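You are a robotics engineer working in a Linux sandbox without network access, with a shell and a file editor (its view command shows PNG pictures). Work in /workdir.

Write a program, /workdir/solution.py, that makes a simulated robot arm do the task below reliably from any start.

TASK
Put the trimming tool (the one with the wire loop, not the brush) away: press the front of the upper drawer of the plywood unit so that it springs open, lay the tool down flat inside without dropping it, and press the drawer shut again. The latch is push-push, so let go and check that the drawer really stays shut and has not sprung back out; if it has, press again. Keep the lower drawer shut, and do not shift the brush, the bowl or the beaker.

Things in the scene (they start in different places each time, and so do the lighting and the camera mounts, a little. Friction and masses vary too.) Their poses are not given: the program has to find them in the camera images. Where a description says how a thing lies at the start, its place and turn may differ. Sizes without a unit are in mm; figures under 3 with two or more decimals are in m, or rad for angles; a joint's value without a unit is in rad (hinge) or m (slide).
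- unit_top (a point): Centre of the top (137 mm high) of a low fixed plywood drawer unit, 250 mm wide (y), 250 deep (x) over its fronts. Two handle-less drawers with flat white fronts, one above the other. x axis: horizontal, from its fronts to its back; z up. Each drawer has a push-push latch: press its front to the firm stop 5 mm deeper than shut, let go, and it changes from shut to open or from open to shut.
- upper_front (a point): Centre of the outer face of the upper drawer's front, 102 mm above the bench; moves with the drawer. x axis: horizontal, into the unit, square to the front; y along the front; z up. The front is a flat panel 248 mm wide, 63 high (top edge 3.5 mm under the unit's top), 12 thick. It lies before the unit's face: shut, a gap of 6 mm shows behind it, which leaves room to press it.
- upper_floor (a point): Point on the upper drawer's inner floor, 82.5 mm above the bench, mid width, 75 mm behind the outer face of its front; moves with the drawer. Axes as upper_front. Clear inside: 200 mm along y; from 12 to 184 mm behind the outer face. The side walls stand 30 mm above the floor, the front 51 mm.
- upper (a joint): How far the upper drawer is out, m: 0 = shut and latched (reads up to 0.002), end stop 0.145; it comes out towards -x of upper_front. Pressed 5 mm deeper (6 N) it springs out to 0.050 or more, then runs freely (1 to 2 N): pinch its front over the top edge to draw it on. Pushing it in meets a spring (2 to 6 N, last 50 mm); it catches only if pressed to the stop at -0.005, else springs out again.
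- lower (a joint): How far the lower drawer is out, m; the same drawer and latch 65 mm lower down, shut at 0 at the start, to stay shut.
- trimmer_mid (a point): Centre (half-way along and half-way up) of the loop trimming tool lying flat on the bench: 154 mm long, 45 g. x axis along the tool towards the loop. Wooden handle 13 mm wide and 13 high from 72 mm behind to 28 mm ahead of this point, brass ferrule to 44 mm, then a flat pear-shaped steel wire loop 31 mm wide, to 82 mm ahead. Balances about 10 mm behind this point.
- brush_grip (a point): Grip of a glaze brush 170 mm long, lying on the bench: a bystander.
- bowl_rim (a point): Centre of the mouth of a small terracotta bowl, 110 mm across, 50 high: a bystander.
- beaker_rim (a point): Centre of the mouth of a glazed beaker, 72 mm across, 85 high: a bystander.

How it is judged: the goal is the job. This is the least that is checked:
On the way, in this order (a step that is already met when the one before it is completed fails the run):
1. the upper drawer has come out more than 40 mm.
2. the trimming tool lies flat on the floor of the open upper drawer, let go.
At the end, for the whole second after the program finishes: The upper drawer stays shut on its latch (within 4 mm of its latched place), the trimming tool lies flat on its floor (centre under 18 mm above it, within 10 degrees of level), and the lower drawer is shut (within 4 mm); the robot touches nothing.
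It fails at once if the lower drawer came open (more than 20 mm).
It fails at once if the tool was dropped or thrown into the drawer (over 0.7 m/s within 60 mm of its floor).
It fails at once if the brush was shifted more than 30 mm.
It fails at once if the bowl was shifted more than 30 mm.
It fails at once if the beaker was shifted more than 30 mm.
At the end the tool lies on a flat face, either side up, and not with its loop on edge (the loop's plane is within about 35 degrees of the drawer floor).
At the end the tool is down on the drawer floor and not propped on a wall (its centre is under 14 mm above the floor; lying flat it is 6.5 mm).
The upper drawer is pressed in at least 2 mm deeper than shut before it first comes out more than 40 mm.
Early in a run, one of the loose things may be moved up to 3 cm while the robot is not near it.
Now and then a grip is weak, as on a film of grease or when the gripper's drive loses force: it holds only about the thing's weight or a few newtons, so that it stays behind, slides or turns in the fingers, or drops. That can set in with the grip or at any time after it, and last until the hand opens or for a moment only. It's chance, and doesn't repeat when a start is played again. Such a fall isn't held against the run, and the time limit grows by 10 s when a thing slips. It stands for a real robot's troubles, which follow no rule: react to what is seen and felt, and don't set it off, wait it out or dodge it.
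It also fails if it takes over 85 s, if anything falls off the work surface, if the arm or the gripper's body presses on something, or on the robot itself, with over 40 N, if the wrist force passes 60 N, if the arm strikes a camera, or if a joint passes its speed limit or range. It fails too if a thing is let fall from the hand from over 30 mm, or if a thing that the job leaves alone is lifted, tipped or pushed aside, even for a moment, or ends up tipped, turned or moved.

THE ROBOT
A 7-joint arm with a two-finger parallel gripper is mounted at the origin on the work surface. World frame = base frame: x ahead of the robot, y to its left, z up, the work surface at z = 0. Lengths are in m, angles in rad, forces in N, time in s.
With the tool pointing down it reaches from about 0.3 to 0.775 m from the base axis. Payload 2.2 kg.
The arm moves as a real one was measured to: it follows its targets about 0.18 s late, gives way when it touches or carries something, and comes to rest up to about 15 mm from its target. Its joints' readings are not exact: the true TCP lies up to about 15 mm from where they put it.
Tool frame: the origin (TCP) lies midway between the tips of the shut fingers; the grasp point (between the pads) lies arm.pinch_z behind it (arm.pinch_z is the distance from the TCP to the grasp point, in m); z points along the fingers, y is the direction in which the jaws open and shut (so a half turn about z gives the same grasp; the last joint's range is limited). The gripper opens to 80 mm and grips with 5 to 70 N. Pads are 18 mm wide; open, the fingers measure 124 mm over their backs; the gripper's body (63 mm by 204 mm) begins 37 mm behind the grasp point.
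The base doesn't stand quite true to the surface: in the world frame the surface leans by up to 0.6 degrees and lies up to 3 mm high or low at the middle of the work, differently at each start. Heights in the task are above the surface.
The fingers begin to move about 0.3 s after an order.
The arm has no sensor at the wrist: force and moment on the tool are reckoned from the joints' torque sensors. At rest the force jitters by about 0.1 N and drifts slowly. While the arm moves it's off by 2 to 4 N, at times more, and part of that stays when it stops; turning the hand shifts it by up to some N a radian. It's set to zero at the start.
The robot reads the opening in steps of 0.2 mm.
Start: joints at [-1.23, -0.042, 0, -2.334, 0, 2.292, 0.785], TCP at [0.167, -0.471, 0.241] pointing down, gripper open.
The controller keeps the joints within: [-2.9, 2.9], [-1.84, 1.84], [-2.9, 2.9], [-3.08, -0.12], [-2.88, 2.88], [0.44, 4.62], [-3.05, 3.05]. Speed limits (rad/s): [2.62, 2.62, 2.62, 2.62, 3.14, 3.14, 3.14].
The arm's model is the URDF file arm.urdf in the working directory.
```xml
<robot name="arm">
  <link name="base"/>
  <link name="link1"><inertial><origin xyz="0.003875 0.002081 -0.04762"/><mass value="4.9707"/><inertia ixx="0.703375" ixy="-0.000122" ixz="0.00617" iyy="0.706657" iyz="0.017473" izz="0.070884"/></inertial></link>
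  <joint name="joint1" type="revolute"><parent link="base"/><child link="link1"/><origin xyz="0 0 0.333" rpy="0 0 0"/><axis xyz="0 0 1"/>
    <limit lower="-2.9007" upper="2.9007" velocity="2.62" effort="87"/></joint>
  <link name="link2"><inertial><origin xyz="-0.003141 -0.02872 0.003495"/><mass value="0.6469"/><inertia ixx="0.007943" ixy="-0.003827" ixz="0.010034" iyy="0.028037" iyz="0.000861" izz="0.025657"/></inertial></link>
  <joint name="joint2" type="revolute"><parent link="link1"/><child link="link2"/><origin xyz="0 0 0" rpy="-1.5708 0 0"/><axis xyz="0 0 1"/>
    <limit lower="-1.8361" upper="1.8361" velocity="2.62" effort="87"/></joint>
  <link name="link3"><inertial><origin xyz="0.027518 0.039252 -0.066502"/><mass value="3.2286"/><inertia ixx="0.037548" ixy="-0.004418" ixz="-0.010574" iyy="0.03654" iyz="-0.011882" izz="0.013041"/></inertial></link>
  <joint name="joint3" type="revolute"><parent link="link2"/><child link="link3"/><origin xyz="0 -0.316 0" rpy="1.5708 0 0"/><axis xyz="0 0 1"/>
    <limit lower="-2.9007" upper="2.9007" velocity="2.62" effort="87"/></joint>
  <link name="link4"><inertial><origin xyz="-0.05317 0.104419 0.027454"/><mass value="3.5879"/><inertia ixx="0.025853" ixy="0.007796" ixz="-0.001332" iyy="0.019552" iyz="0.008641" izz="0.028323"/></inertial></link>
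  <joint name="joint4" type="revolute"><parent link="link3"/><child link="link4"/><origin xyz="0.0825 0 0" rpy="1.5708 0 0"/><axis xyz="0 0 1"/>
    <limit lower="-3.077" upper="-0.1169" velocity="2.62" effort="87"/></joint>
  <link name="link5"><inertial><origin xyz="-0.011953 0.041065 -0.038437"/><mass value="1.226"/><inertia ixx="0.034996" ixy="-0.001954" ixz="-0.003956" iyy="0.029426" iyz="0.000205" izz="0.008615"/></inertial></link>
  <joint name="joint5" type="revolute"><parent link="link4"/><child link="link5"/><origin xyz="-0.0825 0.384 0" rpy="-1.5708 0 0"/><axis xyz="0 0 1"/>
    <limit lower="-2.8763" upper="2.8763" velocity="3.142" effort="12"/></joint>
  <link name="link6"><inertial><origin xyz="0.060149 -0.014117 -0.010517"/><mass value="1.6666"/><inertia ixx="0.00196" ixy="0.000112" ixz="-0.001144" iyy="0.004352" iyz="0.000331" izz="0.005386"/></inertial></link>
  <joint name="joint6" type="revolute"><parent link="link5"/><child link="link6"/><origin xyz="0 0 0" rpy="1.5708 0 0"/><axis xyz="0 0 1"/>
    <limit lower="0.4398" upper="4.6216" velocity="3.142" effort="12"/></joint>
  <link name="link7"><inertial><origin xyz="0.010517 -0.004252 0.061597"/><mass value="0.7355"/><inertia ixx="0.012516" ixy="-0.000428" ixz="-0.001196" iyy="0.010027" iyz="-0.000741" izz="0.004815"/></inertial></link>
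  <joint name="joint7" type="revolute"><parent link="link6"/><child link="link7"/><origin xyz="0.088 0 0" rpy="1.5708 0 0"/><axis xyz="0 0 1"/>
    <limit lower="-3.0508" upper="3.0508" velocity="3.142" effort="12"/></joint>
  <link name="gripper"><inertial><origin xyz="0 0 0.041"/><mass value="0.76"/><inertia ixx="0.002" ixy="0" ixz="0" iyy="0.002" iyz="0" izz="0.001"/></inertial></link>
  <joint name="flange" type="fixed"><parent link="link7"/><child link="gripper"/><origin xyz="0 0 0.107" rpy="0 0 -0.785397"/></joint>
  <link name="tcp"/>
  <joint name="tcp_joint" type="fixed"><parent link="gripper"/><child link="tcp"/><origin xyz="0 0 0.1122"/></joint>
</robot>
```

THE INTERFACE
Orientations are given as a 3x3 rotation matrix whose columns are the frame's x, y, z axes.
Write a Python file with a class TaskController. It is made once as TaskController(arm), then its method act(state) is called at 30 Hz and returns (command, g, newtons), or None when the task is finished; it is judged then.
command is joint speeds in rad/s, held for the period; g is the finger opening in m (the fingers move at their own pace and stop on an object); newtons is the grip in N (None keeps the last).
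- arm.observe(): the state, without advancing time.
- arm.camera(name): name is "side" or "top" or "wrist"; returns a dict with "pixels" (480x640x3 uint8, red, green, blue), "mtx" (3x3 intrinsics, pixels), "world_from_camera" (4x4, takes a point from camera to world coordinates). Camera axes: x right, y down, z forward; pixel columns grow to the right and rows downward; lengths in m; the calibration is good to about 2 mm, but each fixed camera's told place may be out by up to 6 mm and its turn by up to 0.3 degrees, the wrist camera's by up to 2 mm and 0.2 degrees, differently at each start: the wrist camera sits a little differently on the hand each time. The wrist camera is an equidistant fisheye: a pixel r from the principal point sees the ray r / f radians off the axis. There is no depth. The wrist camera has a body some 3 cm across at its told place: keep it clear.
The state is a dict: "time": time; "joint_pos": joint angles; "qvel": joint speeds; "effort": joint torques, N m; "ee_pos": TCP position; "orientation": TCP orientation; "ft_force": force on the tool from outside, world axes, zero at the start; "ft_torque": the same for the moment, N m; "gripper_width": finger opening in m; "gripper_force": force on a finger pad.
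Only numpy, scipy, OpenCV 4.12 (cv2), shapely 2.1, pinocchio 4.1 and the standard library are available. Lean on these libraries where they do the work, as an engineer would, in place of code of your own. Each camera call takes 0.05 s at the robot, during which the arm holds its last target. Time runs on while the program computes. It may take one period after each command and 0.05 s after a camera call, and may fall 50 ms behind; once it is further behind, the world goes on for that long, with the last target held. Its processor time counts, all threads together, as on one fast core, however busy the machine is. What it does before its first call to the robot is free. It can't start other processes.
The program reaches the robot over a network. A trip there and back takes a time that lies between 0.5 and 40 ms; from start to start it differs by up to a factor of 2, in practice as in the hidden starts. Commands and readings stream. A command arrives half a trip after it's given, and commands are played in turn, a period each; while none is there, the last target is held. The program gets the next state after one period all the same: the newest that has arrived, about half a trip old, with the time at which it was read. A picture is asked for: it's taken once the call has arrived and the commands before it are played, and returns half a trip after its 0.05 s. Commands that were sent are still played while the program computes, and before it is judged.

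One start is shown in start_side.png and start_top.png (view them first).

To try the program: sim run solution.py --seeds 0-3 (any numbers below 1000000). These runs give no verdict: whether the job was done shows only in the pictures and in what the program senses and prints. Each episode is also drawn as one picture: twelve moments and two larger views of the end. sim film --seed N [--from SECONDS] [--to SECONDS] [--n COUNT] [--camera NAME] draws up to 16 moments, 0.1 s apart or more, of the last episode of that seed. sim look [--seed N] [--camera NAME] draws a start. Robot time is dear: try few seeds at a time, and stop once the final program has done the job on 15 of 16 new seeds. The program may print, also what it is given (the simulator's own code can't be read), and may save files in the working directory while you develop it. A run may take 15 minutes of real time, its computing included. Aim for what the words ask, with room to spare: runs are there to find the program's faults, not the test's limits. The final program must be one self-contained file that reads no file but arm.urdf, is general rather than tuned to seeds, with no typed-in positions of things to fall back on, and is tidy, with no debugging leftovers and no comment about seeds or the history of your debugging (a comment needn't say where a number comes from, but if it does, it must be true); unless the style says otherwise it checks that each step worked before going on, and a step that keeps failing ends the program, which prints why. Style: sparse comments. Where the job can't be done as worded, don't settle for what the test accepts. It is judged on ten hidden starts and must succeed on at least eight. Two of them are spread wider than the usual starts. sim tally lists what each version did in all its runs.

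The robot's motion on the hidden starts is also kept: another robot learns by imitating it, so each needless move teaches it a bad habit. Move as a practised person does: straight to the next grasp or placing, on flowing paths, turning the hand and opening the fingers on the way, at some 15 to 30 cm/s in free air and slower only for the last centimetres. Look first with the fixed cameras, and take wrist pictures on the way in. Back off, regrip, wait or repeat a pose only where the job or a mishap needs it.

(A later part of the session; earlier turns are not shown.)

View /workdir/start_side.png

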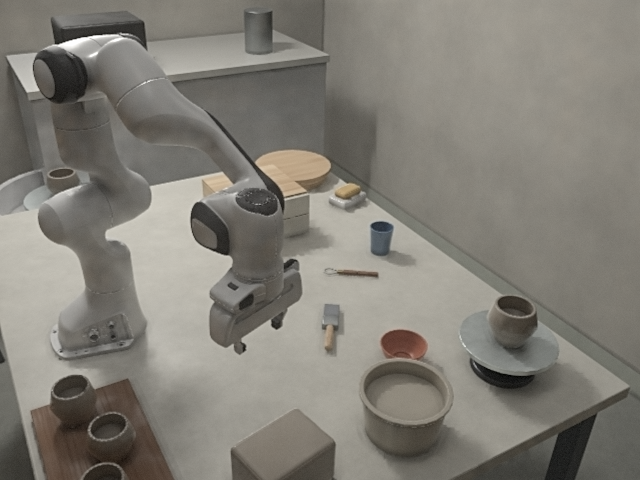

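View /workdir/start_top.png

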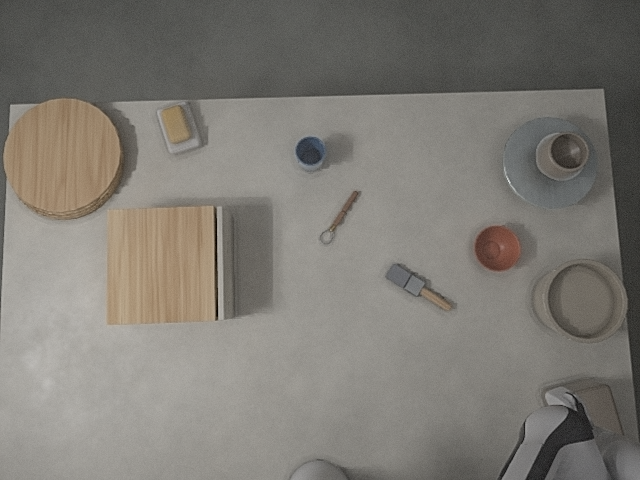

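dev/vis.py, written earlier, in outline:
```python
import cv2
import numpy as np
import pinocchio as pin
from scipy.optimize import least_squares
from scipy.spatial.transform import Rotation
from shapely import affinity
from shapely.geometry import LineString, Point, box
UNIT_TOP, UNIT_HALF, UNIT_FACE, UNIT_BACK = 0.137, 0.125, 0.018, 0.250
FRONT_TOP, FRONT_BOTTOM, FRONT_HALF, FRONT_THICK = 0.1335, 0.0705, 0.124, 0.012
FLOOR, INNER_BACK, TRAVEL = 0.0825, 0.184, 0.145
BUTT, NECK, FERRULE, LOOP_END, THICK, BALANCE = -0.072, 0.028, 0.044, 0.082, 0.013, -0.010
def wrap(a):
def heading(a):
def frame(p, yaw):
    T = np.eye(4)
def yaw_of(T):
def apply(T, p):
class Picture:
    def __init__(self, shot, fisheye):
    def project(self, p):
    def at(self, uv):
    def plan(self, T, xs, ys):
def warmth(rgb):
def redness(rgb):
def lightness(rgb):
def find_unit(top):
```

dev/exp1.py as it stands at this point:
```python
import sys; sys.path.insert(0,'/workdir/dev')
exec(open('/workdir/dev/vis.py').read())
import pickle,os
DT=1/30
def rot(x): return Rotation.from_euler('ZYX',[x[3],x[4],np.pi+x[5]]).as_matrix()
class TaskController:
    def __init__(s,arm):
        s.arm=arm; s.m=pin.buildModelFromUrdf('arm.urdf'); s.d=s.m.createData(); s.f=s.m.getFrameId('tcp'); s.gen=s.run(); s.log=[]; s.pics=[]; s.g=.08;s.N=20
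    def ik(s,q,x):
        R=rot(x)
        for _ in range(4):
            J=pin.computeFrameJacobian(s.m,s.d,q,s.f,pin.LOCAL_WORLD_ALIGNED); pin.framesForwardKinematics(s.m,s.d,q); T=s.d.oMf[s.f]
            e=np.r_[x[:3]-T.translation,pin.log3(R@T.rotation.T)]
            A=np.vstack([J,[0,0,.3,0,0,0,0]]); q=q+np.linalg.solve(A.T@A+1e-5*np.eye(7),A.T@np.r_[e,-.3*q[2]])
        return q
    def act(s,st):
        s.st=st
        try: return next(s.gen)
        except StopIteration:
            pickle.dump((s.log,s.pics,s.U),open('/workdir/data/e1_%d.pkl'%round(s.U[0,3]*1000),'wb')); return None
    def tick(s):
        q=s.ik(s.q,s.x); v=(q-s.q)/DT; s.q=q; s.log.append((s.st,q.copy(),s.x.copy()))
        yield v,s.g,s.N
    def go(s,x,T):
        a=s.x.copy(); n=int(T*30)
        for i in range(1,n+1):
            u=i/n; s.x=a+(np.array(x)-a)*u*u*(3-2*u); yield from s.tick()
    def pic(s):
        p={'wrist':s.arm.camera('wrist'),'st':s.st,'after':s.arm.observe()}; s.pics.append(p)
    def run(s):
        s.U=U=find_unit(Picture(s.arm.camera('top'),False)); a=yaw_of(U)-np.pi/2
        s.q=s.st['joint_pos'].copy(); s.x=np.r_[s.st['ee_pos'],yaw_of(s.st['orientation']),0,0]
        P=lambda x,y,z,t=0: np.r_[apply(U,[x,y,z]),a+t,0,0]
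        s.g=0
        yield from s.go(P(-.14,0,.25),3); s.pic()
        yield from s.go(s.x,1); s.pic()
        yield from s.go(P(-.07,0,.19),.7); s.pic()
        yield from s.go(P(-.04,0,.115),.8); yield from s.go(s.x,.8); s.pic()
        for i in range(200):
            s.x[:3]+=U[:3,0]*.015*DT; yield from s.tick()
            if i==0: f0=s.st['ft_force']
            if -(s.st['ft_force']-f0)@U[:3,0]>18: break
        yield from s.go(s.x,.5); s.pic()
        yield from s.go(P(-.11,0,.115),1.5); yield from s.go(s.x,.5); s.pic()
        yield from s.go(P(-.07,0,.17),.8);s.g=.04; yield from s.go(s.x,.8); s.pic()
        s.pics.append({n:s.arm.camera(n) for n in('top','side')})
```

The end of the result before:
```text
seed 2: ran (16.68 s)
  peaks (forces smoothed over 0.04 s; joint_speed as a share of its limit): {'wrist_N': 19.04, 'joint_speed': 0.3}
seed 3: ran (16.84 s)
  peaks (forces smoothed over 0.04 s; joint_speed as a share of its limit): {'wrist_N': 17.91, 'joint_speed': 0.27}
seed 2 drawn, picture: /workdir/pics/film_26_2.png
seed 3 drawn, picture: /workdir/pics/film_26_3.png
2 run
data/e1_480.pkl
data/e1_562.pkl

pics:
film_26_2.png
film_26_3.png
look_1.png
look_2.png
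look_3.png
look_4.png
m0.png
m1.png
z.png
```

```bash
cd /workdir; cat > dev/a1.py <<'E'
import sys; sys.path.insert(0,'/workdir/dev')
from vis import *
import pickle
np.set_printoptions(precision=1,suppress=True,linewidth=200)
log,pics,U=pickle.load(open(sys.argv[1],'rb'))
for i,(st,q,x) in enumerate(log):
    if i%6==0: print(i,'%.2f'%st['time'],(x[:3]-U[:3,3])@U[:3,:3]*1e3,(st['ee_pos']-x[:3])@U[:3,:3]*1e3,(st['joint_pos']-q)*1e3,st['ft_force']@U[:3,:3],'%.1f'%(st['gripper_width']*1e3))
ims=[p['wrist']['pixels'][:,:,::-1] for p in pics if 'wrist' in p]+[pics[-1][n]['pixels'][:,:,::-1] for n in('top','side')]
cv2.imwrite('pics/z.png',np.vstack([np.hstack(ims[j:j+3]) for j in (0,3,6)]))
for p in pics[:-1]: print(p['st']['time'],p['after']['time'])
E
python3 dev/a1.py data/e1_480.pkl
```

View /workdir/pics/z.png

View /workdir/pics/film_26_2.png

```text
0 0.00 [-710.   157.8  240.4] [-0.2  0.1 -0. ] [-0.4  1.4  0.1  2.3  0.  -3.   0. ] [0. 0. 0.] 80.5
6 0.27 [-700.4  155.2  240.5] [-9.8  2.8 -0.2] [-15.5  20.2   0.1  24.    0.   -6.1   1.9] [-0.2 -0.1 -0. ] 80.5
12 0.47 [-677.9  148.9  240.9] [-28.3   7.3  -3. ] [-45.1  63.    0.1  67.1   0.  -12.    4.6] [-0.7  0.   0.5] 76.5
18 0.67 [-644.7  139.7  241.5] [-44.1   8.4  -6.9] [-70.6 107.1   0.1 105.9   0.  -17.3   4.3] [-0.8 -0.1 -0.8] 57.3
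24 0.87 [-602.6  128.1  242.2] [-55.1   9.   -6.9] [-95.7 128.8   0.4 124.2   0.  -18.9  -3.9] [-1.6  0.4 -0.3] 37.4
30 1.07 [-553.8  114.6  243. ] [-62.8  10.2  -5.8] [-123.8  133.7    1.   123.8    0.   -14.8  -24.6] [-1.4  0.4  0.6] 17.4
36 1.27 [-500.3   99.8  243.9] [-68.1  11.3  -5.3] [-152.5  125.4    1.4  108.1    0.    -6.2  -53.2] [ 0.  -0.2 -1. ] 0.9
42 1.47 [-444.1   84.2  244.9] [-70.4  11.4  -5.1] [-174.9  101.8    2.2   79.7    0.     3.2  -70.6] [-0.8 -0.6 -0.7] 0.5
48 1.67 [-387.2   68.4  245.8] [-69.8  11.4  -5. ] [-186.6   63.7    3.    42.7    0.     8.9  -79.6] [-1.   0.7 -0.2] 0.5
54 1.87 [-331.6   53.1  246.8] [-67.1  11.9  -4.7] [-183.9   18.8    3.4    3.8    0.     9.2  -78.6] [-0.5 -0.6 -0.5] 0.5
60 2.07 [-279.5   38.6  247.6] [-62.1  14.3  -4.9] [-167.2  -25.     3.5  -34.8    0.     5.9  -68.2] [-0.4 -0.7 -0.7] 0.5
66 2.27 [-232.7   25.7  248.4] [-55.6  21.2  -3.5] [-140.7  -77.7    3.5  -79.3    0.     2.6  -52.5] [ 0.4 -0.  -0.2] 0.5
72 2.47 [-193.3   14.8  249.1] [-48.7  23.4   0.3] [-110.9 -107.     3.5 -100.2    0.     1.6  -37.7] [ 0.2  0.1 -1.1] 0.5
78 2.67 [-163.5    6.5  249.6] [-39.5  21.1   0.8] [-80.9 -99.4   3.5 -95.9   0.    3.  -27.1] [-0.1  1.   0.3] 0.5
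84 2.87 [-145.1    1.4  249.9] [-26.9  16.4  -0.3] [-50.7 -72.9   3.5 -75.5   0.    4.9 -20.9] [ 0.6  0.4 -0.7] 0.5
90 3.07 [-140.   -0.  250.] [-11.6  10.6  -1.3] [-20.2 -39.3   3.5 -44.7   0.    5.7 -18.3] [-0.1  0.2 -0. ] 0.5
96 3.35 [-140.   -0.  250.] [-3.6  6.2 -2.3] [ -6.3 -16.5   3.5 -23.5   0.    5.7 -18.2] [-0.2 -0.8  0.6] 0.5
102 3.55 [-140.   -0.  250.] [-3.5  6.  -2.2] [ -6.3 -16.1   3.5 -23.    0.    5.7 -18.2] [-0.2 -0.9  0.7] 0.5
108 3.75 [-140.   -0.  250.] [-3.5  6.  -2.2] [ -6.3 -16.1   3.5 -23.    0.    5.7 -18.2] [-0.2 -0.8  0.8] 0.5
114 3.95 [-140.   -0.  250.] [-3.5  6.  -2.2] [ -6.3 -16.1   3.5 -23.    0.    5.7 -18.2] [-0.2 -0.8  0.9] 0.5
120 4.15 [-139.5   -0.   249.6] [-4.   6.  -1.8] [ -7.2 -17.2   3.5 -23.    0.    4.6 -19.2] [-0.3 -0.8  0.9] 0.5
126 4.43 [-121.9   -0.   234.4] [-21.5   6.1  13.2] [-43.3 -60.8   3.5 -25.8   0.  -36.5 -55.6] [-0.4 -0.9  1.4] 0.5
132 4.63 [-92.7   0.  209.5] [-39.7   6.8  31.2] [ -77.4 -119.2    3.5  -39.6    0.   -79.   -89.7] [-0.4 -0.5  1.2] 0.5
138 4.83 [-71.8   0.  191.5] [-32.3   8.7  26.3] [ -57.8 -112.9    3.5  -52.8    0.   -57.4  -71.5] [0.3 0.  0.4] 0.5
144 5.12 [-67.8  -0.  184.4] [-7.   8.7  3.8] [ -8.2 -33.3   3.5 -27.1   0.  -14.8 -24.7] [ 0.8  0.2 -1. ] 0.5
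150 5.32 [-58.7   0.  161.8] [-13.9   6.2  22.3] [-23.1 -75.8   3.5 -21.8   0.  -62.8 -38.4] [0.  0.5 0.7] 0.5
156 5.52 [-47.8   0.  134.4] [-18.7   5.2  36.8] [ -32.4 -116.5    3.5  -31.8    0.   -86.6  -46.2] [0.4 0.6 1. ] 0.5
162 5.72 [-40.6  -0.  116.5] [-15.2   7.1  26.8] [-23.4 -95.4   3.5 -40.8   0.  -57.1 -37.9] [-0.1 -0.3  0.4] 0.5
168 5.92 [-40.   0. 115.] [-7.3  7.8  3.9] [ -8.7 -30.5   3.5 -28.9   0.  -10.1 -23.9] [ 1.3  1.3 -0.3] 0.5
174 6.12 [-40.   0. 115.] [-4.8  6.1 -3. ] [ -6.   -6.4   3.5 -17.2   0.   -1.5 -21.3] [ 1.2  0.4 -0.2] 0.5
180 6.32 [-40.   0. 115.] [-4.   4.6 -1.8] [ -5.9  -6.4   3.5 -13.8   0.   -1.5 -21.3] [ 0.1 -1.  -0.3] 0.5
186 6.52 [-40.   0. 115.] [-3.9  4.5 -1.7] [ -5.9  -6.3   3.5 -13.5   0.   -1.5 -21.3] [ 0.  -0.5 -0.4] 0.5
192 6.80 [-38.   0. 115.] [-5.9  4.5 -1.7] [ -9.4  -8.6   3.5 -17.    0.   -0.2 -24.8] [ 0.1 -0.7 -0.5] 0.5
198 7.00 [-35.   0. 115.] [-8.3  4.3 -1.4] [-13.9 -12.    3.5 -21.3   0.    1.6 -28.5] [-0.1 -0.5 -0.1] 0.5
204 7.20 [-32.   0. 115.] [-8.6  4.4 -0.6] [-14.2 -15.4   3.5 -24.2   0.    3.5 -28.7] [0.1 0.9 0.1] 0.5
210 7.40 [-29.   0. 115.] [-8.5  4.8  0.3] [-13.4 -18.7   3.5 -26.9   0.    5.4 -28.1] [ 0.9  0.8 -0. ] 0.5
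216 7.60 [-26.   0. 115.] [-8.6  4.8  0.6] [-13.4 -20.1   3.5 -28.6   0.    7.3 -28.1] [0.2 0.7 0.1] 0.5
222 7.80 [-23.   0. 115.] [-8.6  4.7  0.4] [-13.4 -19.8   3.5 -29.1   0.    9.3 -28.2] [ 0.3  0.7 -0.9] 0.5
228 8.00 [-20.   0. 115.] [-8.5  4.5  0.3] [-13.4 -19.4   3.5 -29.5   0.   11.3 -28.1] [-0.4 -0.1 -0.2] 0.5
234 8.20 [-17.   0. 115.] [-8.4  4.4  0.2] [-13.3 -19.2   3.5 -30.    0.   13.3 -28. ] [0.2 0.2 0. ] 0.5
240 8.40 [-14.   0. 115.] [-8.4  4.2  0.1] [-13.2 -19.    3.5 -30.6   0.   15.3 -28. ] [ 0.2  0.1 -0.1] 0.5
246 8.60 [-11.   0. 115.] [-9.4  4.1 -0.1] [-14.8 -19.7   3.4 -32.7   0.   17.4 -28.9] [-3.2  0.8  1.6] 0.5
252 8.80 [ -8.   0. 115.] [-12.3   4.1  -0.1] [-19.5 -23.3   3.4 -38.4   0.   19.5 -32.6] [-4.4  0.8  1.6] 0.5
258 9.00 [ -5.   0. 115.] [-15.2   4.2  -0. ] [-24.1 -27.    3.4 -43.7   0.   20.5 -35.3] [-5.4  0.1  0.9] 0.5
264 9.20 [ -2.   0. 115.] [-17.4   4.3  -0. ] [-27.6 -29.5   3.4 -47.2   0.   20.1 -37.3] [-6.4  0.6  1. ] 0.5
270 9.40 [  1.   0. 115.] [-17.8   4.3  -0. ] [-28.1 -30.2   3.4 -48.2   0.   19.9 -37.4] [-6.5  0.8  1.6] 0.5
276 9.60 [  4.   0. 115.] [-18.9   4.3   0. ] [-29.7 -31.5   3.4 -49.7   0.   18.8 -38.4] [-7.4  1.4  1.9] 0.5
282 9.80 [  7.   0. 115.] [-21.8   4.4   0.1] [-32.7 -34.5   2.  -53.2   0.   16.1 -41.3] [-9.2  1.6  2.9] 0.5
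288 10.00 [ 10.   0. 115.] [-24.8   4.5   0.1] [-35.2 -37.6   0.  -57.2   0.   13.9 -44.1] [-10.9   1.9   3.1] 0.5
294 10.20 [ 13.   0. 115.] [-27.8   4.5   0.1] [-37.4 -40.8  -2.2 -61.1   0.   11.7 -47. ] [-12.4   1.9   3.2] 0.5
300 10.40 [ 16.   0. 115.] [-30.8   4.6   0.2] [-39.5 -44.   -4.5 -65.1   0.    9.3 -49.9] [-14.    2.2   3.5] 0.5
306 10.60 [ 19.   0. 115.] [-33.7   4.7   0.2] [-41.7 -47.2  -6.7 -69.1   0.    7.  -52.7] [-15.8   2.5   3.7] 0.5
312 10.80 [ 22.   0. 115.] [-36.7   4.8   0.3] [-43.8 -50.4  -9.  -73.1   0.    4.6 -55.6] [-17.    2.4   4.3] 0.5
318 11.00 [ 23.   0. 115.] [-37.7   4.8   0.3] [-42.8 -51.  -11.2 -72.9   0.    0.6 -55.4] [-19.    2.4   4.4] 0.5
324 11.20 [ 23.   0. 115.] [-37.8   4.9   0.3] [-41.6 -50.7 -12.4 -71.7   0.   -1.9 -54.6] [-18.8   2.5   4.6] 0.5
330 11.40 [ 22.8   0.  115. ] [-37.6   4.9   0.3] [-41.2 -50.4 -12.5 -71.3   0.   -2.2 -54.3] [-18.9   2.4   4.6] 0.5
336 11.68 [ 14.3   0.  115. ] [-29.1   4.8   0.3] [-28.1 -39.4 -12.5 -53.7   0.   -8.8 -41.2] [-18.6   2.8   4.6] 0.5
342 11.88 [ -3.9   0.  115. ] [-11.1   4.8   0.3] [  0.8 -16.4 -12.9 -17.3   0.  -22.3 -12.3] [-15.2   4.    4.7] 0.5
348 12.07 [-28.1   0.  115. ] [12.6  4.7  0.1] [ 40.3  12.5 -13.2  27.5   0.  -38.7  28. ] [-6.2  4.5  6. ] 0.5
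354 12.28 [-54.5   0.  115. ] [31.7  4.4 -0.2] [ 74.1  35.1 -13.1  61.7   0.  -52.2  69.4] [-1.7  3.9  5.2] 0.5
360 12.47 [-79.4   0.  115. ] [32.5 -0.  -3.1] [ 73.6  47.6 -13.1  68.    0.  -42.5  75.4] [-0.4  2.   1.9] 0.5
366 12.68 [-98.9   0.  115. ] [25.7 -3.7 -5.9] [ 59.7  52.  -13.1  62.6   0.  -30.4  65.1] [-0.3  0.6  0.9] 0.5
372 12.88 [-109.2    0.   115. ] [16.  -4.5 -7.1] [ 41.5  46.8 -13.1  49.1   0.  -21.3  47.9] [0.5 0.7 0. ] 0.5
378 13.07 [-110.    0.  115.] [ 4.7 -3.8 -6.7] [ 20.2  34.2 -13.1  31.5   0.  -15.9  26.8] [ 0.3 -0.6 -0.5] 0.5
384 13.28 [-110.    0.  115.] [ 2.7 -2.9 -5.9] [ 16.5  28.5 -12.7  25.4   0.  -14.8  23.1] [0.4 0.3 0.1] 0.5
390 13.47 [-109.8    0.   115.3] [ 3.  -2.6 -6.2] [ 16.1  28.7 -11.7  24.7   0.  -13.8  22.7] [-0.   0.2 -0.1] 0.5
396 13.75 [-101.8    0.   126.3] [ -4.9  -2.6 -17.1] [  0.3  50.1 -11.4  13.5   0.   19.1   6.8] [-0.1  0.2 -0.3] 0.5
402 13.95 [-87.5   0.  145.9] [-15.2  -3.6 -31.2] [-26.8  73.1  -5.4 -10.1   0.   77.  -20.9] [ 0.1 -0.2 -1. ] 0.5
408 14.15 [-74.5  -0.  163.8] [-18.   -1.8 -32.9] [-33.3  62.9  -2.6 -30.9   0.   95.  -44.2] [ 0.3 -1.  -0.3] 0.5
414 14.35 [-70.   0. 170.] [ -8.4  -0.8 -17.6] [-14.9  30.6  -1.6 -21.    0.   56.3 -33.2] [ 0.1  0.2 -0.2] 0.5
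420 14.55 [-70.   0. 170.] [-1.3 -0.4 -6.4] [ -1.8  10.6  -1.1 -10.1   0.   29.1 -21.5] [ 0.7  0.1 -0.1] 0.5
426 14.75 [-70.   0. 170.] [-1.3 -0.3 -6. ] [ -1.6   9.6  -1.1  -9.9   0.   27.7 -21.3] [ 0.8 -0.4 -0.5] 4.6
432 14.95 [-70.   0. 170.] [-1.3 -0.3 -6. ] [ -1.6   9.6  -1.1  -9.9   0.   27.5 -21.3] [ 0.9 -0.1 -0.5] 23.5
3.0667 3.15
4.15 4.2333
4.9333 5.0167
6.6167 6.7
11.4 11.475
13.475 13.55
15.15 15.225
```

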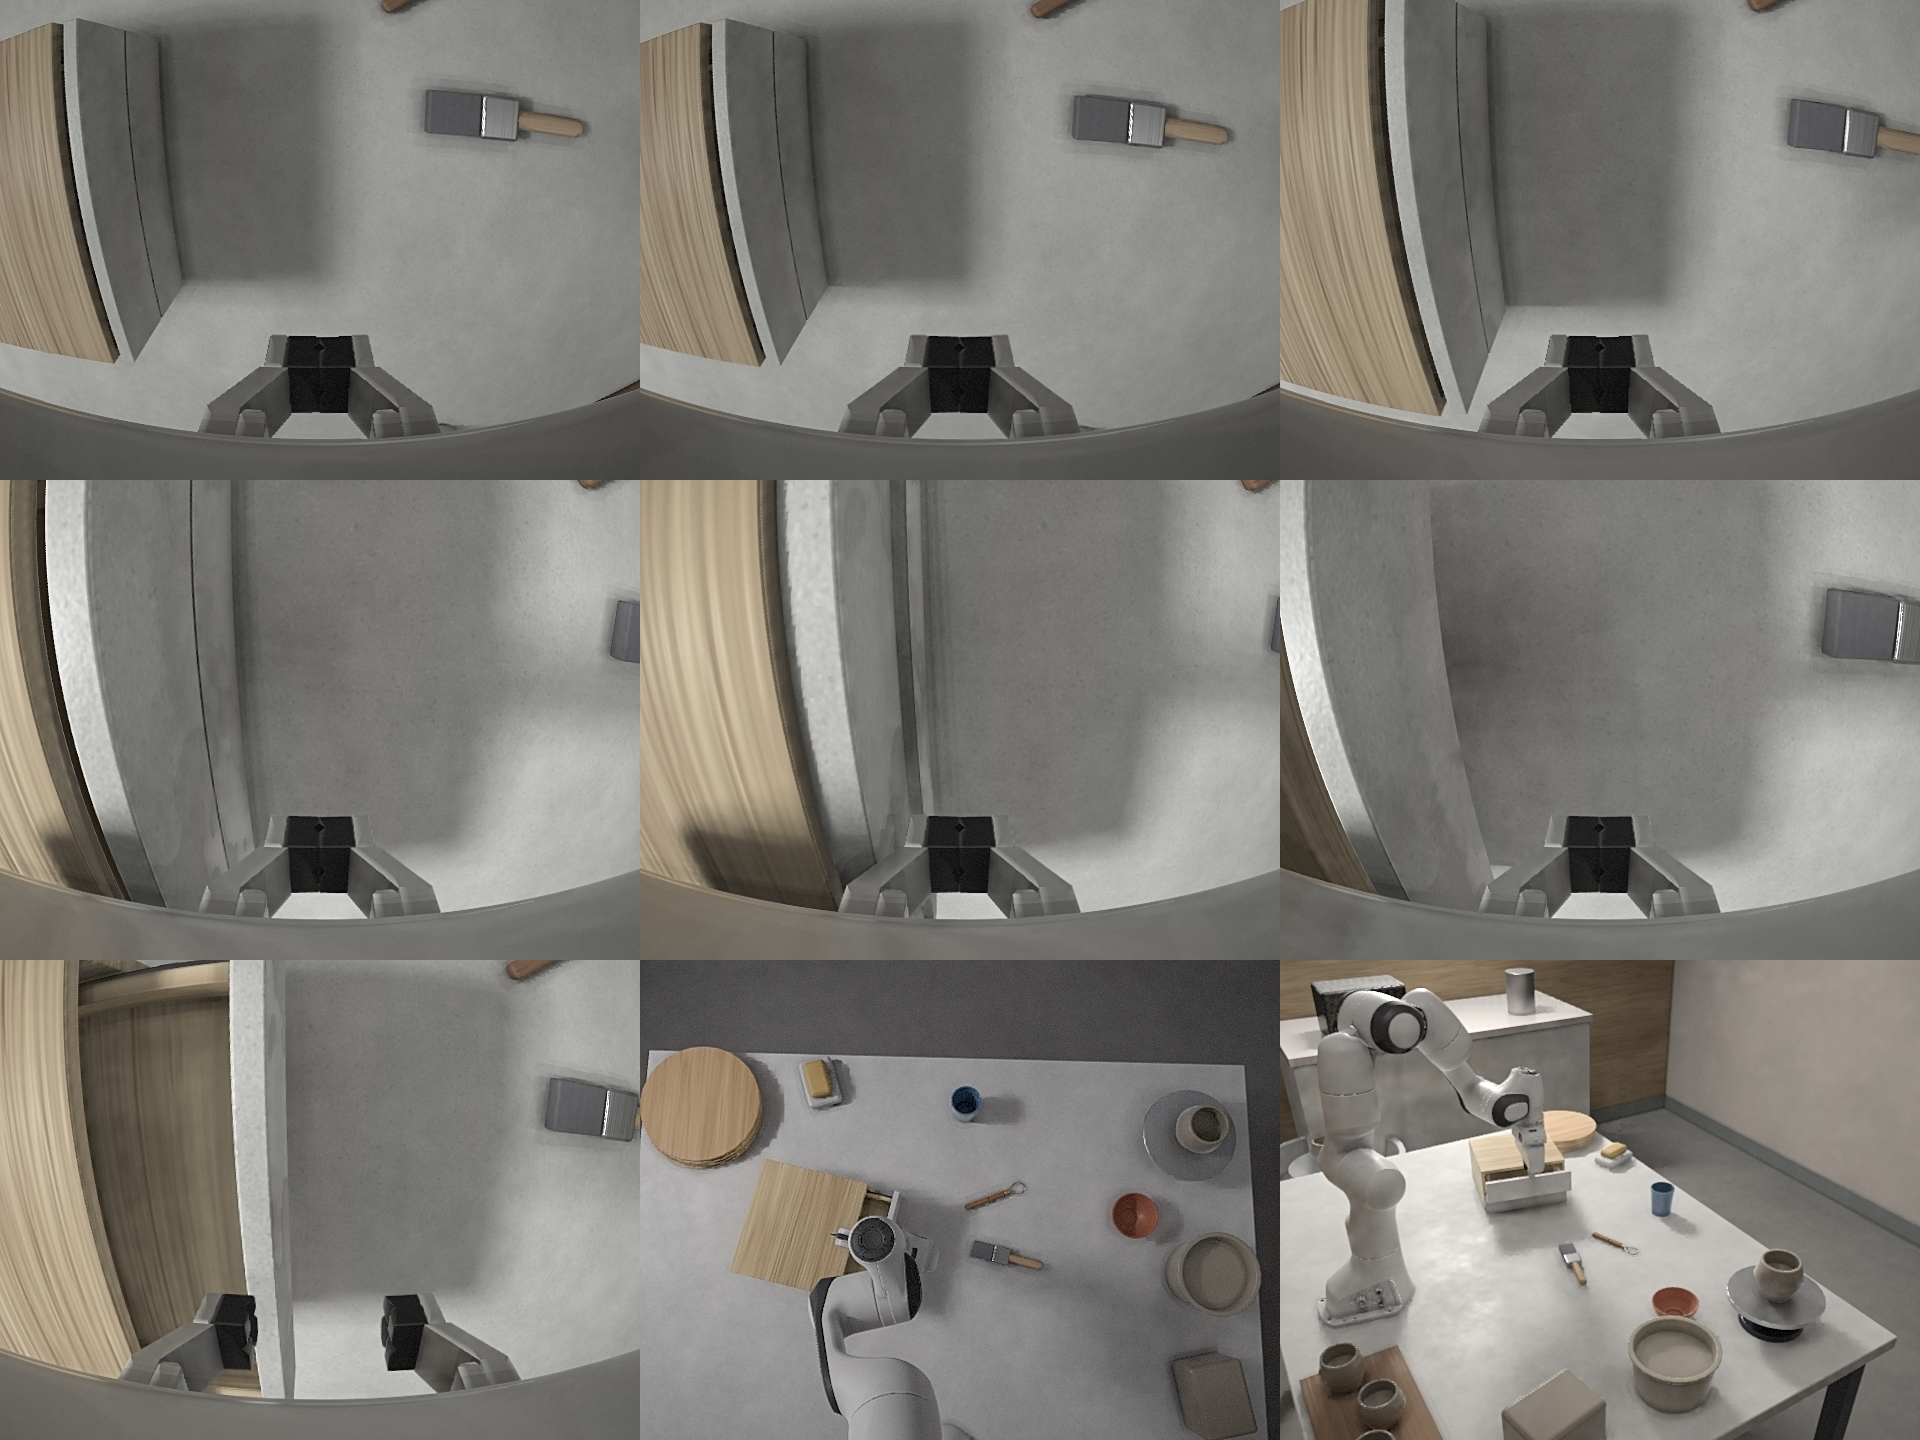

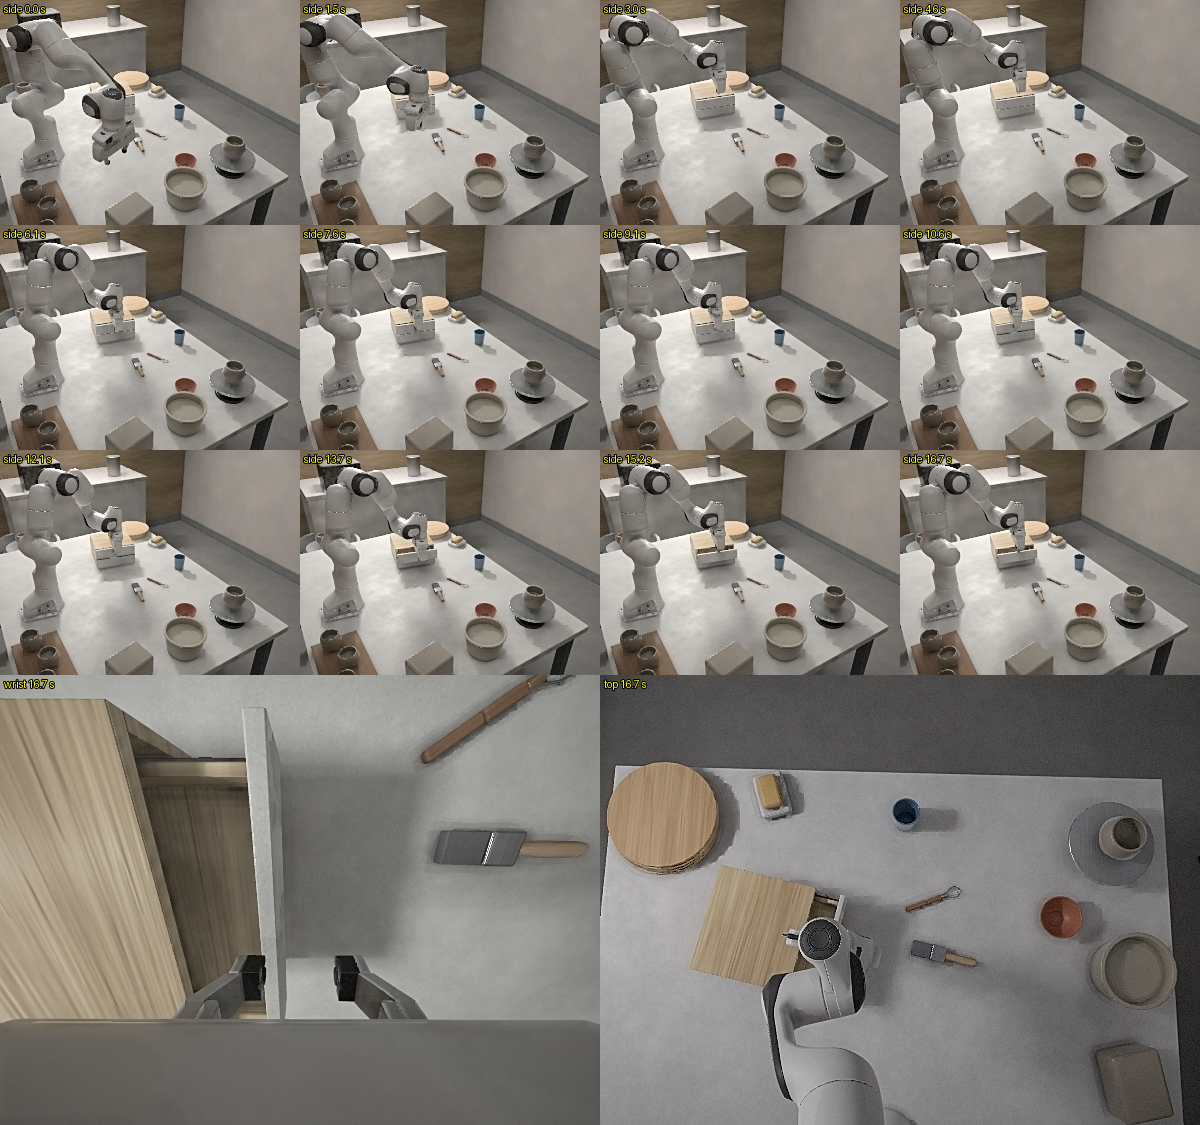

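```bash
cd /workdir; cat > dev/id.py <<'E'
import pickle,glob,numpy as np,pinocchio as pin
from scipy.optimize import least_squares
np.set_printoptions(precision=2,suppress=True,linewidth=200)
m=pin.buildModelFromUrdf('arm.urdf');d=m.createData();f=m.getFrameId('tcp')
for fn in glob.glob('data/e1_*'):
    log,_,_=pickle.load(open(fn,'rb'))
    t=np.array([l[0]['time'] for l in log]);q=np.array([l[0]['joint_pos'] for l in log]);v=np.array([l[0]['qvel'] for l in log]);c=np.array([l[1] for l in log]);F=np.array([np.r_[l[0]['ft_force'],l[0]['ft_torque']] for l in log])
    J=np.array([pin.computeFrameJacobian(m,d,x,f,pin.LOCAL_WORLD_ALIGNED).copy() for x in q]);M=np.array([pin.crba(m,d,x).copy() for x in q])
    acc=np.gradient(v,t,axis=0)
    print('noise',q[100:118].std(0)*1e3,v[100:118].std(0)*1e3)
    for lag in (1,2,3):
      e=np.roll(c,lag,0)-q
      ok=np.ones(len(t),bool);ok[:5]=0
      for i in np.nonzero(np.diff(t)>.05)[0]: ok[max(i-2,0):i+5]=0
      mv=(abs(v)>.012)&ok[:,None]
      Kq=np.array([40,30,50,25,35,25,10.]);Dq=np.array([4,6,5,5,3,2,1.])
      def res(p):
        Kx=np.r_[[p[0]]*3,[p[1]]*3];Dx=np.r_[[p[2]]*3,[p[3]]*3]
        w=Kx*np.einsum('nij,nj->ni',J,e)-Dx*np.einsum('nij,nj->ni',J,v)+F*(abs(F[:,:3]).max(1)>3)[:,None]
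        tau=np.einsum('nij,ni->nj',J,w)+Kq*e-p[4:11]*v-p[11:18]*np.sign(v)-p[18:25]-np.einsum('nij,nj->ni',M,acc)
        return np.r_[tau[mv],.01*(p[4:11]-Dq),.01*p[11:25]]
      r=least_squares(res,np.r_[400,15,37,2,Dq,np.zeros(14)],loss='soft_l1',f_scale=.2)
      print(fn,lag,r.fun.std().round(3),r.x[:4],'D',r.x[4:11],'Fc',r.x[11:18],'b',r.x[18:])
E
python3 dev/id.py
```

```text
noise [0.   0.   0.   0.01 0.   0.   0.  ] [1.2  1.17 1.03 0.91 1.13 1.04 1.02]
data/e1_480.pkl 1 0.582 [178.74  26.7   21.39   5.78] D [ 9.63  6.91 11.61  8.2   3.    2.48  1.96] Fc [0.1  1.01 1.94 0.53 0.   1.41 0.73] b [-0.21 -0.57 -1.64  0.49 -0.   -0.44 -0.01]
data/e1_480.pkl 2 0.427 [296.27  28.4   37.55   5.23] D [ 7.8   6.14 13.26  7.66  3.    2.75  1.67] Fc [0.2  1.09 1.36 0.72 0.   1.21 0.75] b [-0.2  -0.78 -0.93  0.74  0.   -0.23 -0.02]
data/e1_480.pkl 3 0.307 [378.98  24.54  43.16   3.75] D [ 5.62  5.3  15.11  6.76  3.    2.68  1.37] Fc [0.41 1.08 0.86 0.89 0.   1.08 0.67] b [-0.18 -0.87 -0.55  0.85 -0.   -0.12 -0.01]
noise [0.   0.   0.   0.11 0.   0.1  0.13] [1.36 1.   0.94 1.76 1.19 1.47 2.01]
data/e1_562.pkl 1 0.612 [301.94  16.18  46.93   3.75] D [10.98  3.52 20.76  5.31  3.    3.66  2.37] Fc [ 0.14  1.85  1.5   1.87 -0.    0.77  0.48] b [-0.31 -0.49 -1.09  1.17 -0.    0.12  0.03]
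data/e1_562.pkl 2 0.426 [353.14  14.16  50.83   2.87] D [ 8.39  3.74 17.72  5.49  3.    3.41  1.91] Fc [ 0.33  1.59  1.14  1.59 -0.    0.71  0.47] b [-0.24 -0.61 -0.74  1.08 -0.    0.1   0.02]
data/e1_562.pkl 3 0.245 [379.61  13.14  46.98   2.26] D [ 6.11  4.37 10.85  5.79  3.    2.99  1.48] Fc [0.49 1.24 1.04 1.22 0.   0.66 0.46] b [-0.24 -0.75 -0.6   0.93 -0.    0.08  0.01]
```

```bash
cd /workdir; cat > dev/mot.py <<'E'


DT = 1 / 30
X, Y, Z, YAW, PITCH = range(5)


def hand_frame(x):
    """Tool frame for a pose (x, y, z, yaw, pitch); at zero pitch the fingers point down."""
    T = np.eye(4)
    T[:3, :3] = Rotation.from_euler("ZYX", [x[YAW], x[PITCH], np.pi]).as_matrix()
    T[:3, 3] = x[:3]
    return T


def ease(u):
    u = np.clip(u, 0, 1)
    return u * u * (3 - 2 * u)


class Servo:
    """Follows a path made of overlapping smooth strokes, making up for the arm's damping and friction."""

    STIFFNESS = np.diag([40, 30, 50, 25, 35, 25, 10.0]), np.diag([400, 400, 400, 15, 15, 15.0])
    DAMPING = np.diag([4, 6, 5, 5, 3, 2, 1.0]), np.diag([37, 37, 37, 2, 2, 2.0])
    FRICTION = np.array([0.5, 1.0, 0.5, 0.9, 0.5, 0.7, 0.5])
    LAG = 4
    KP,KI,FF=.4,3.,.7

    def __init__(self):
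        self.model = pin.buildModelFromUrdf("arm.urdf")
        self.data = self.model.createData()
        self.tcp = self.model.getFrameId("tcp")

    def start(self, state):
        self.q = state["joint_pos"].copy()
        self.sent = self.q.copy()
        R = state["orientation"]
        self.base = np.r_[state["ee_pos"], yaw_of(R), -np.arcsin(R[2, 0])]
        self.x = self.base.copy()
        self.strokes, self.t = [], 0.0
        self.past = deque([hand_frame(self.x)] * (self.LAG + 1), self.LAG + 1)
        self.error, self.integral, self.trim = np.zeros(6), np.zeros(6), np.zeros(6)
        self.friction, self.lead = np.zeros(7), np.zeros(7)
        self.soft = None

    @property
    def goal(self):
        return self.base + sum(delta for delta, _, _ in self.strokes)

    @property
    def left(self):
        return max([t0 + span - self.t for _, t0, span in self.strokes], default=0.0)

    def stroke(self, delta, span, delay=0.0):
        self.strokes.append((np.asarray(delta, float), self.t + delay, span))

    def halt(self):
        self.base, self.strokes = self.x.copy(), []

    def kinematics(self, q):
        J = pin.computeFrameJacobian(self.model, self.data, q, self.tcp, pin.LOCAL_WORLD_ALIGNED)
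        return pin.updateFramePlacement(self.model, self.data, self.tcp).homogeneous, J

    @staticmethod
    def resolve(J, twist, elbow=0.0):
        A = np.vstack([J, [0, 0, 0.1, 0, 0, 0, 0]])
        return np.linalg.solve(A.T @ A + 1e-4 * np.eye(7), A.T @ np.r_[twist, 0.1 * elbow])

    @staticmethod
    def offset(T, p, R):
        return np.r_[T[:3, 3] - p, pin.log3(T[:3, :3] @ R.T)]

    def step(self, state):
        self.t += DT
        self.base = self.base + sum(d for d, t0, span in self.strokes if self.t >= t0 + span)
        self.strokes = [s for s in self.strokes if self.t < s[1] + s[2]]
        self.x = self.base + sum(d * ease((self.t - t0) / span) for d, t0, span in self.strokes)
        wanted, q = hand_frame(self.x), self.q
        for _ in range(3):
            T, J = self.kinematics(q)
            q = q + self.resolve(J, self.offset(wanted, T[:3, 3], T[:3, :3]), -q[2])
        speed, self.q = (q - self.q) / DT, q

        self.past.append(wanted)
        self.error = self.offset(self.past[0], state["ee_pos"], state["orientation"])
        error = self.error.copy()
        if self.soft is not None:
            error[:3] -= self.soft * (self.soft @ error[:3])
        error = np.clip(error, -ERROR_CAP, ERROR_CAP)
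        self.integral = np.clip(self.integral + self.KI * DT * error, -4 * ERROR_CAP, 4 * ERROR_CAP)
        self.trim += 0.5 * (self.KP * error - self.trim)

        K, D = (joint + J.T @ task @ J for joint, task in (self.STIFFNESS, self.DAMPING))
        self.friction += np.clip(abs(speed) / 0.04, 0, 0.4) * (self.FRICTION * np.sign(speed) - self.friction)
        self.lead += 0.5 * (np.linalg.solve(K, self.FF * D @ speed + self.friction) - self.lead)
        target = q + self.lead + self.resolve(J, self.integral + self.trim)
        command = np.clip((target - self.sent) / DT, -2.0, 2.0)
        self.sent = self.sent + command * DT
        return command
ERROR_CAP=np.repeat([.006,.025],3)
E
cat > dev/simarm.py <<'E'
from collections import deque
import itertools
exec(open('dev/vis.py').read()); exec(open('dev/mot.py').read())
np.set_printoptions(precision=1,suppress=True,linewidth=200)
def run(KP,KI,FF,LAG,delay,Fc,b):
    S=Servo();S.KP,S.KI,S.FF,S.LAG=KP,KI,FF,LAG
    q=np.array([-1.23,-.042,0,-2.334,0,2.292,.785]);v=np.zeros(7)
    def st():
        T,J=S.kinematics(q);return dict(joint_pos=q.copy(),ee_pos=T[:3,3].copy(),orientation=T[:3,:3].copy())
    S.start(st());buf=deque([q.copy()]*delay);E=[];P=[]
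    S.stroke([.35,.55,0,1.2,0],3);S.stroke([0,.08,-.12,0,0],1,2.5);S.stroke([0,-.1,0,0,0],1,4);S.stroke([0.1,-.2,0.04,1,0],1.5,5.3);S.stroke([0,0,-.15,0,0],1.5,6.3);S.stroke([0,0,.15,0,0],1.,8.3)
    for i in range(300):
        S.step(st());buf.append(S.sent.copy());c=buf.popleft();E.append(S.error[:3]*1e3)
        T,J=S.kinematics(q);K,D=(a+J.T@t@J for a,t in(S.STIFFNESS,S.DAMPING));M=pin.crba(S.model,S.data,q)+.1*np.eye(7)
        h=DT/4
        for _ in range(4):
            A=M+h*D;r=M@v+h*(K@(c-q)-b);Ai=np.linalg.inv(A);f=np.zeros(7)
            w=Ai@r
            for _ in range(4):
                for j in range(7):
                    n=np.clip(f[j]-w[j]/Ai[j,j],-h*Fc[j],h*Fc[j]);w+=Ai[:,j]*(n-f[j]);f[j]=n
            v=w;q=q+h*v
    E=np.linalg.norm(E,axis=1);return np.array([np.sqrt((E**2).mean()),E.max(),E[112],E[157],E[240],E[-1]])
for KP,KI,FF,LAG in [(0,0,0,7),(.4,3,.7,4),(.4,3,.7,5),(.4,3,1,4),(.4,3,.5,5),(.4,3,.5,6),(.8,3,.7,5),(.8,5,.7,5),(.4,5,.7,5),(.2,2,.7,5),(.6,4,0,7)]:
    print(KP,KI,FF,LAG,*[run(KP,KI,FF,LAG,dl,np.array(F),np.array([-.2,-.8,-.3,.9,0,0,0])) for dl,F in((2,[.4,1.1,.8,.9,.6,1.1,.67]),(3,[.5,1.3,.8,1.2,.6,.6,.45]))])
E
python3 dev/simarm.py
```

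```text
0 0 0 7 [ 9.6 19.3  7.2  4.   5.   2.9] [6.5 9.7 7.7 4.7 5.6 3.4]
0.4 3 0.7 4 [ 4.4 13.2  2.5  1.8  1.2  0.5] [ 6.2 13.1  7.6  4.2  3.5  2.7]
0.4 3 0.7 5 [ 4.7 13.2  4.2  3.2  1.9  0.7] [ 5.1 13.4  3.7  2.4  2.4  1.7]
0.4 3 1 4 [ 5.7 17.1  3.1  3.2  1.5  1.4] [ 6.6 17.2  5.7  4.2  1.6  0.6]
0.4 3 0.5 5 [ 3.7 10.9  2.6  1.8  0.8  1.1] [ 4.9 11.2  5.   2.2  3.9  2.9]
0.4 3 0.5 6 [ 5.  10.9  6.4  4.7  3.2  1.7] [ 4.1 10.8  3.   2.8  1.3  3. ]
0.8 3 0.7 5 [ 4.1 13.   2.7  0.9  2.   0.7] [ 4.9 13.   0.3  1.1  4.6  1.5]
0.8 5 0.7 5 [ 4.1 13.1  1.   0.9  3.7  1.7] [ 6.1 17.3  4.4  3.1  6.   2.1]
0.4 5 0.7 5 [ 4.5 13.8  5.4  3.9  1.9  1.8] [ 6.1 13.8  6.6  3.9  4.2  3.8]
0.2 2 0.7 5 [ 5.8 13.6  4.4  2.2  2.2  1.9] [ 5.3 13.   4.4  3.7  2.   4.3]
0.6 4 0 7 [3.4 7.3 4.6 2.5 1.3 1. ] [3.7 7.6 2.8 1.6 5.5 2.8]
```

```bash
cd /workdir; sed -i 's/for lag in (1,2,3)/for lag in (3,4,5)/' dev/id.py; python3 dev/id.py | grep pkl
python3 - <<'E'
s=open('dev/mot.py').read()
a=s.index("        self.past.append(wanted)");b=s.index("        target = q + self.lead")
s=s[:a]+'''        # The feedback acts on the gap to a frictionless arm given the same targets.
        K, D = (joint + J.T @ task @ J for joint, task in (self.STIFFNESS, self.DAMPING))
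        M = pin.crba(self.model, self.data, q) + 0.1 * np.eye(7)
        T, _ = self.kinematics(self.ideal)
        error = self.offset(T, state["ee_pos"], state["orientation"])
        sweep = J @ self.ideal_speed * self.JIT
        if sweep[:3] @ sweep[:3] > 1e-10:
            error -= sweep * np.clip(sweep[:3] @ error[:3] / (sweep[:3] @ sweep[:3]), -1, 1)
        self.error = self.offset(T, state["ee_pos"], state["orientation"])
        self.past.append(q)
        self.ideal_speed = np.linalg.solve(M + DT * D, M @ self.ideal_speed + DT * K @ (self.past[-1-self.LAG] - self.ideal))
        self.ideal = self.ideal + DT * self.ideal_speed
        if self.soft is not None:
            error[:3] -= self.soft * (self.soft @ error[:3])
        error = np.clip(error, -ERROR_CAP, ERROR_CAP)
        self.integral = np.clip(self.integral + self.KI * DT * error, -4 * ERROR_CAP, 4 * ERROR_CAP)
        self.trim += 0.5 * (self.KP * error - self.trim)
        self.friction += np.clip(abs(speed) / self.FF, 0, 0.4) * (self.FRICTION * np.sign(speed) - self.friction)
        self.lead = np.linalg.solve(K, self.friction)
'''+s[b:]
s=s.replace("self.past = deque([hand_frame(self.x)] * (self.LAG + 1), self.LAG + 1)","self.past = deque([self.q] * 8, 8)\n        self.ideal, self.ideal_speed = self.q.copy(), np.zeros(7)").replace("    LAG = 4\n","    LAG = 3\n    JIT=.02\n")
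open('dev/mot.py','w').write(s)
s=open('dev/simarm.py').read()
import re
s=re.sub(r"in \[\(0,0,0,7\).*\]:","in [(0,0,.04,2),(.4,3,.04,2),(.4,3,.04,3),(.8,3,.04,2),(.8,3,.04,3),(.8,2,.04,3),(.8,4,.04,3),(1.2,3,.04,3),(1.2,5,.04,3),(.8,3,.1,3),(.8,3,.3,3),(.8,3,100,3)]:",s)
open('dev/simarm.py','w').write(s)
E
python3 dev/simarm.py
```

```text
data/e1_480.pkl 3 0.307 [378.98  24.54  43.16   3.75] D [ 5.62  5.3  15.11  6.76  3.    2.68  1.37] Fc [0.41 1.08 0.86 0.89 0.   1.08 0.67] b [-0.18 -0.87 -0.55  0.85 -0.   -0.12 -0.01]
data/e1_480.pkl 4 0.252 [407.57  29.54  34.34   3.45] D [ 4.08  4.9  13.66  5.95  3.    1.71  1.  ] Fc [ 0.45  1.    0.74  0.9  -0.    1.09  0.76] b [-0.19 -0.95 -0.49  0.92  0.   -0.03 -0.02]
data/e1_480.pkl 5 0.285 [419.89  36.99  21.67   3.06] D [ 2.75  4.5  12.08  5.14  3.    0.55  0.71] Fc [0.4  0.95 0.73 0.82 0.   1.13 0.87] b [-0.22 -0.97 -0.51  0.99 -0.    0.04 -0.01]
data/e1_562.pkl 3 0.245 [379.61  13.14  46.98   2.26] D [ 6.11  4.37 10.85  5.79  3.    2.99  1.48] Fc [0.49 1.24 1.04 1.22 0.   0.66 0.46] b [-0.24 -0.75 -0.6   0.93 -0.    0.08  0.01]
data/e1_562.pkl 4 0.14 [397.02  15.6   38.72   2.1 ] D [4.22 5.36 3.12 5.42 3.   2.37 1.09] Fc [ 0.53  0.87  1.04  1.01 -0.    0.66  0.51] b [-0.22 -0.92 -0.52  0.87  0.    0.06 -0.  ]
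data/e1_562.pkl 5 0.199 [405.18  21.92  27.4    2.08] D [ 2.72  6.39 -3.82  4.56  3.    1.64  0.68] Fc [0.43 0.51 1.13 0.88 0.   0.7  0.63] b [-0.21 -1.03 -0.51  0.86  0.    0.05 -0.02]
0 0 0.04 2 [4.  6.5 2.6 3.3 2.7 4.1] [ 9.2 15.2  3.7  4.1  3.8  4.7]
0.4 3 0.04 2 [3.  5.3 1.9 2.1 1.6 4.5] [ 5.7 11.9  4.9  4.9  2.2  7.7]
0.4 3 0.04 3 [3.1 5.6 3.1 1.1 3.2 3.9] [3.4 6.7 1.3 1.9 1.9 3.3]
0.8 3 0.04 2 [2.9 4.9 1.5 2.  1.1 4.2] [ 5.5 10.3  4.8  4.5  2.5  6.3]
0.8 3 0.04 3 [3.2 5.6 2.7 0.9 3.  3.7] [3.2 6.8 2.3 2.2 1.4 4.1]
0.8 2 0.04 3 [3.3 5.9 2.1 0.8 2.5 4.1] [3.2 6.  2.  1.4 1.7 3.9]
0.8 4 0.04 3 [3.1 5.4 3.3 1.3 3.5 3.4] [3.2 7.5 2.8 2.7 1.4 4.7]
1.2 3 0.04 3 [3.3 5.7 2.7 2.3 3.1 3.6] [3.7 6.8 4.  2.2 3.2 5.3]
1.2 5 0.04 3 [3.8 8.5 4.4 3.2 3.1 2.9] [ 5.3 13.2 12.7  5.   3.6  4.4]
0.8 3 0.1 3 [3.2 5.5 2.4 0.8 2.9 3.8] [3.2 6.8 1.9 2.4 1.2 4.3]
0.8 3 0.3 3 [3.2 5.7 2.3 0.5 2.7 4. ] [3.3 6.7 2.2 2.5 1.2 4.7]
0.8 3 100 3 [4.1 8.5 5.6 3.7 3.5 1.8] [ 5.5 11.2  3.8  2.9  1.   4.2]
```

```bash
cd /workdir; python3 - <<'E'
s=open('dev/mot.py').read()
a=s.index("        speed, self.q = (q - self.q)");b=s.index("        command = np.clip")
s=s[:a]+'''        self.q = q
        speed = self.SM * (q - self.smooth) / DT
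        accel, self.speed = (speed - self.speed) / DT, speed
        self.smooth = self.smooth + speed * DT
        self.accel += 0.6 * (accel - self.accel)
        self.past.append((self.kinematics(self.smooth)[0], J @ speed))

        due, twist = self.past[-1-self.LAG]
        self.error = self.offset(due, state["ee_pos"], state["orientation"])
        sweep = twist * self.JIT
        error = self.error - sweep * np.clip(sweep[:3] @ self.error[:3] / (sweep[:3] @ sweep[:3] + 1e-12), -1, 1)
        if self.soft is not None:
            error[:3] -= self.soft * (self.soft @ error[:3])
        error = np.clip(error, -ERROR_CAP, ERROR_CAP)
        self.integral = np.clip(self.integral + self.KI * DT * error, -4 * ERROR_CAP, 4 * ERROR_CAP)
        self.trim += 0.5 * (self.KP * error - self.trim)

        K, D = (joint + J.T @ task @ J for joint, task in (self.STIFFNESS, self.DAMPING))
        M = pin.crba(self.model, self.data, q) + 0.1 * np.eye(7)
        self.friction += np.clip(abs(speed) / self.FF, 0, 0.4) * (self.FRICTION * np.sign(speed) - self.friction)
        lead = np.linalg.solve(K, self.MM*M @ self.accel + D @ speed + self.friction)
        target = self.smooth + lead + self.resolve(J, self.integral + self.trim)
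'''+s[b:]
s=s.replace("self.past = deque([self.q] * 8, 8)\n        self.ideal, self.ideal_speed = self.q.copy(), np.zeros(7)","self.past = deque([(hand_frame(self.x), np.zeros(6))] * 8, 8)\n        self.smooth, self.speed, self.accel = self.q.copy(), np.zeros(7), np.zeros(7)").replace("    LAG = 3\n","    LAG = 4\n    SM=.35\n    MM=1\n").replace("KP,KI,FF=.4,3.,.7","KP,KI,FF=.8,3.,.04")
open('dev/mot.py','w').write(s)
s=open('dev/simarm.py').read()
import re
s=re.sub(r"in \[\(0,0,.04,2\).*\]:","in [(0,0,.04,4),(0,0,.04,3),(.4,3,.04,4),(.8,3,.04,4),(.8,3,.04,3),(.8,2,.04,4),(.8,4,.04,4),(1.2,3,.04,4),(.8,3,.1,4),(.8,3,.02,4)]:",s)
open('dev/simarm.py','w').write(s)
E
python3 dev/simarm.py
```

```text
0 0 0.04 4 [ 9.9 18.8  3.3  3.2  2.9  3.2] [5.  8.8 3.9 3.9 3.6 3.8]
0 0 0.04 3 [4.9 8.7 3.1 3.2 2.8 3.2] [4.5 8.9 3.8 3.9 3.5 3.8]
0.4 3 0.04 4 [ 5.2 10.2  7.8  4.1  4.1  1.5] [3.7 7.6 0.9 1.2 0.6 0.5]
0.8 3 0.04 4 [ 5.  10.2  7.2  1.8  4.1  2.3] [3.7 8.1 2.4 0.9 0.7 0.3]
0.8 3 0.04 3 [3.5 6.6 1.3 0.6 0.6 0.5] [2.9 6.9 2.  1.8 1.5 2. ]
0.8 2 0.04 4 [ 5.3 10.4  6.2  0.8  3.5  1.1] [3.7 8.  1.4 0.3 0.5 0.2]
0.8 4 0.04 4 [ 4.9 10.   7.9  2.9  4.6  3.4] [4.  8.9 4.3 1.4 0.6 0.4]
1.2 3 0.04 4 [4.8 9.6 5.7 2.4 3.8 2.3] [4.6 8.4 3.8 2.5 2.2 1.2]
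0.8 3 0.1 4 [ 5.  10.3  7.2  1.8  4.1  1.9] [3.9 8.3 2.3 1.3 0.7 0.4]
0.8 3 0.02 4 [ 5.  10.1  7.2  1.8  4.1  2.3] [3.6 7.8 2.1 0.9 0.7 0.3]
```

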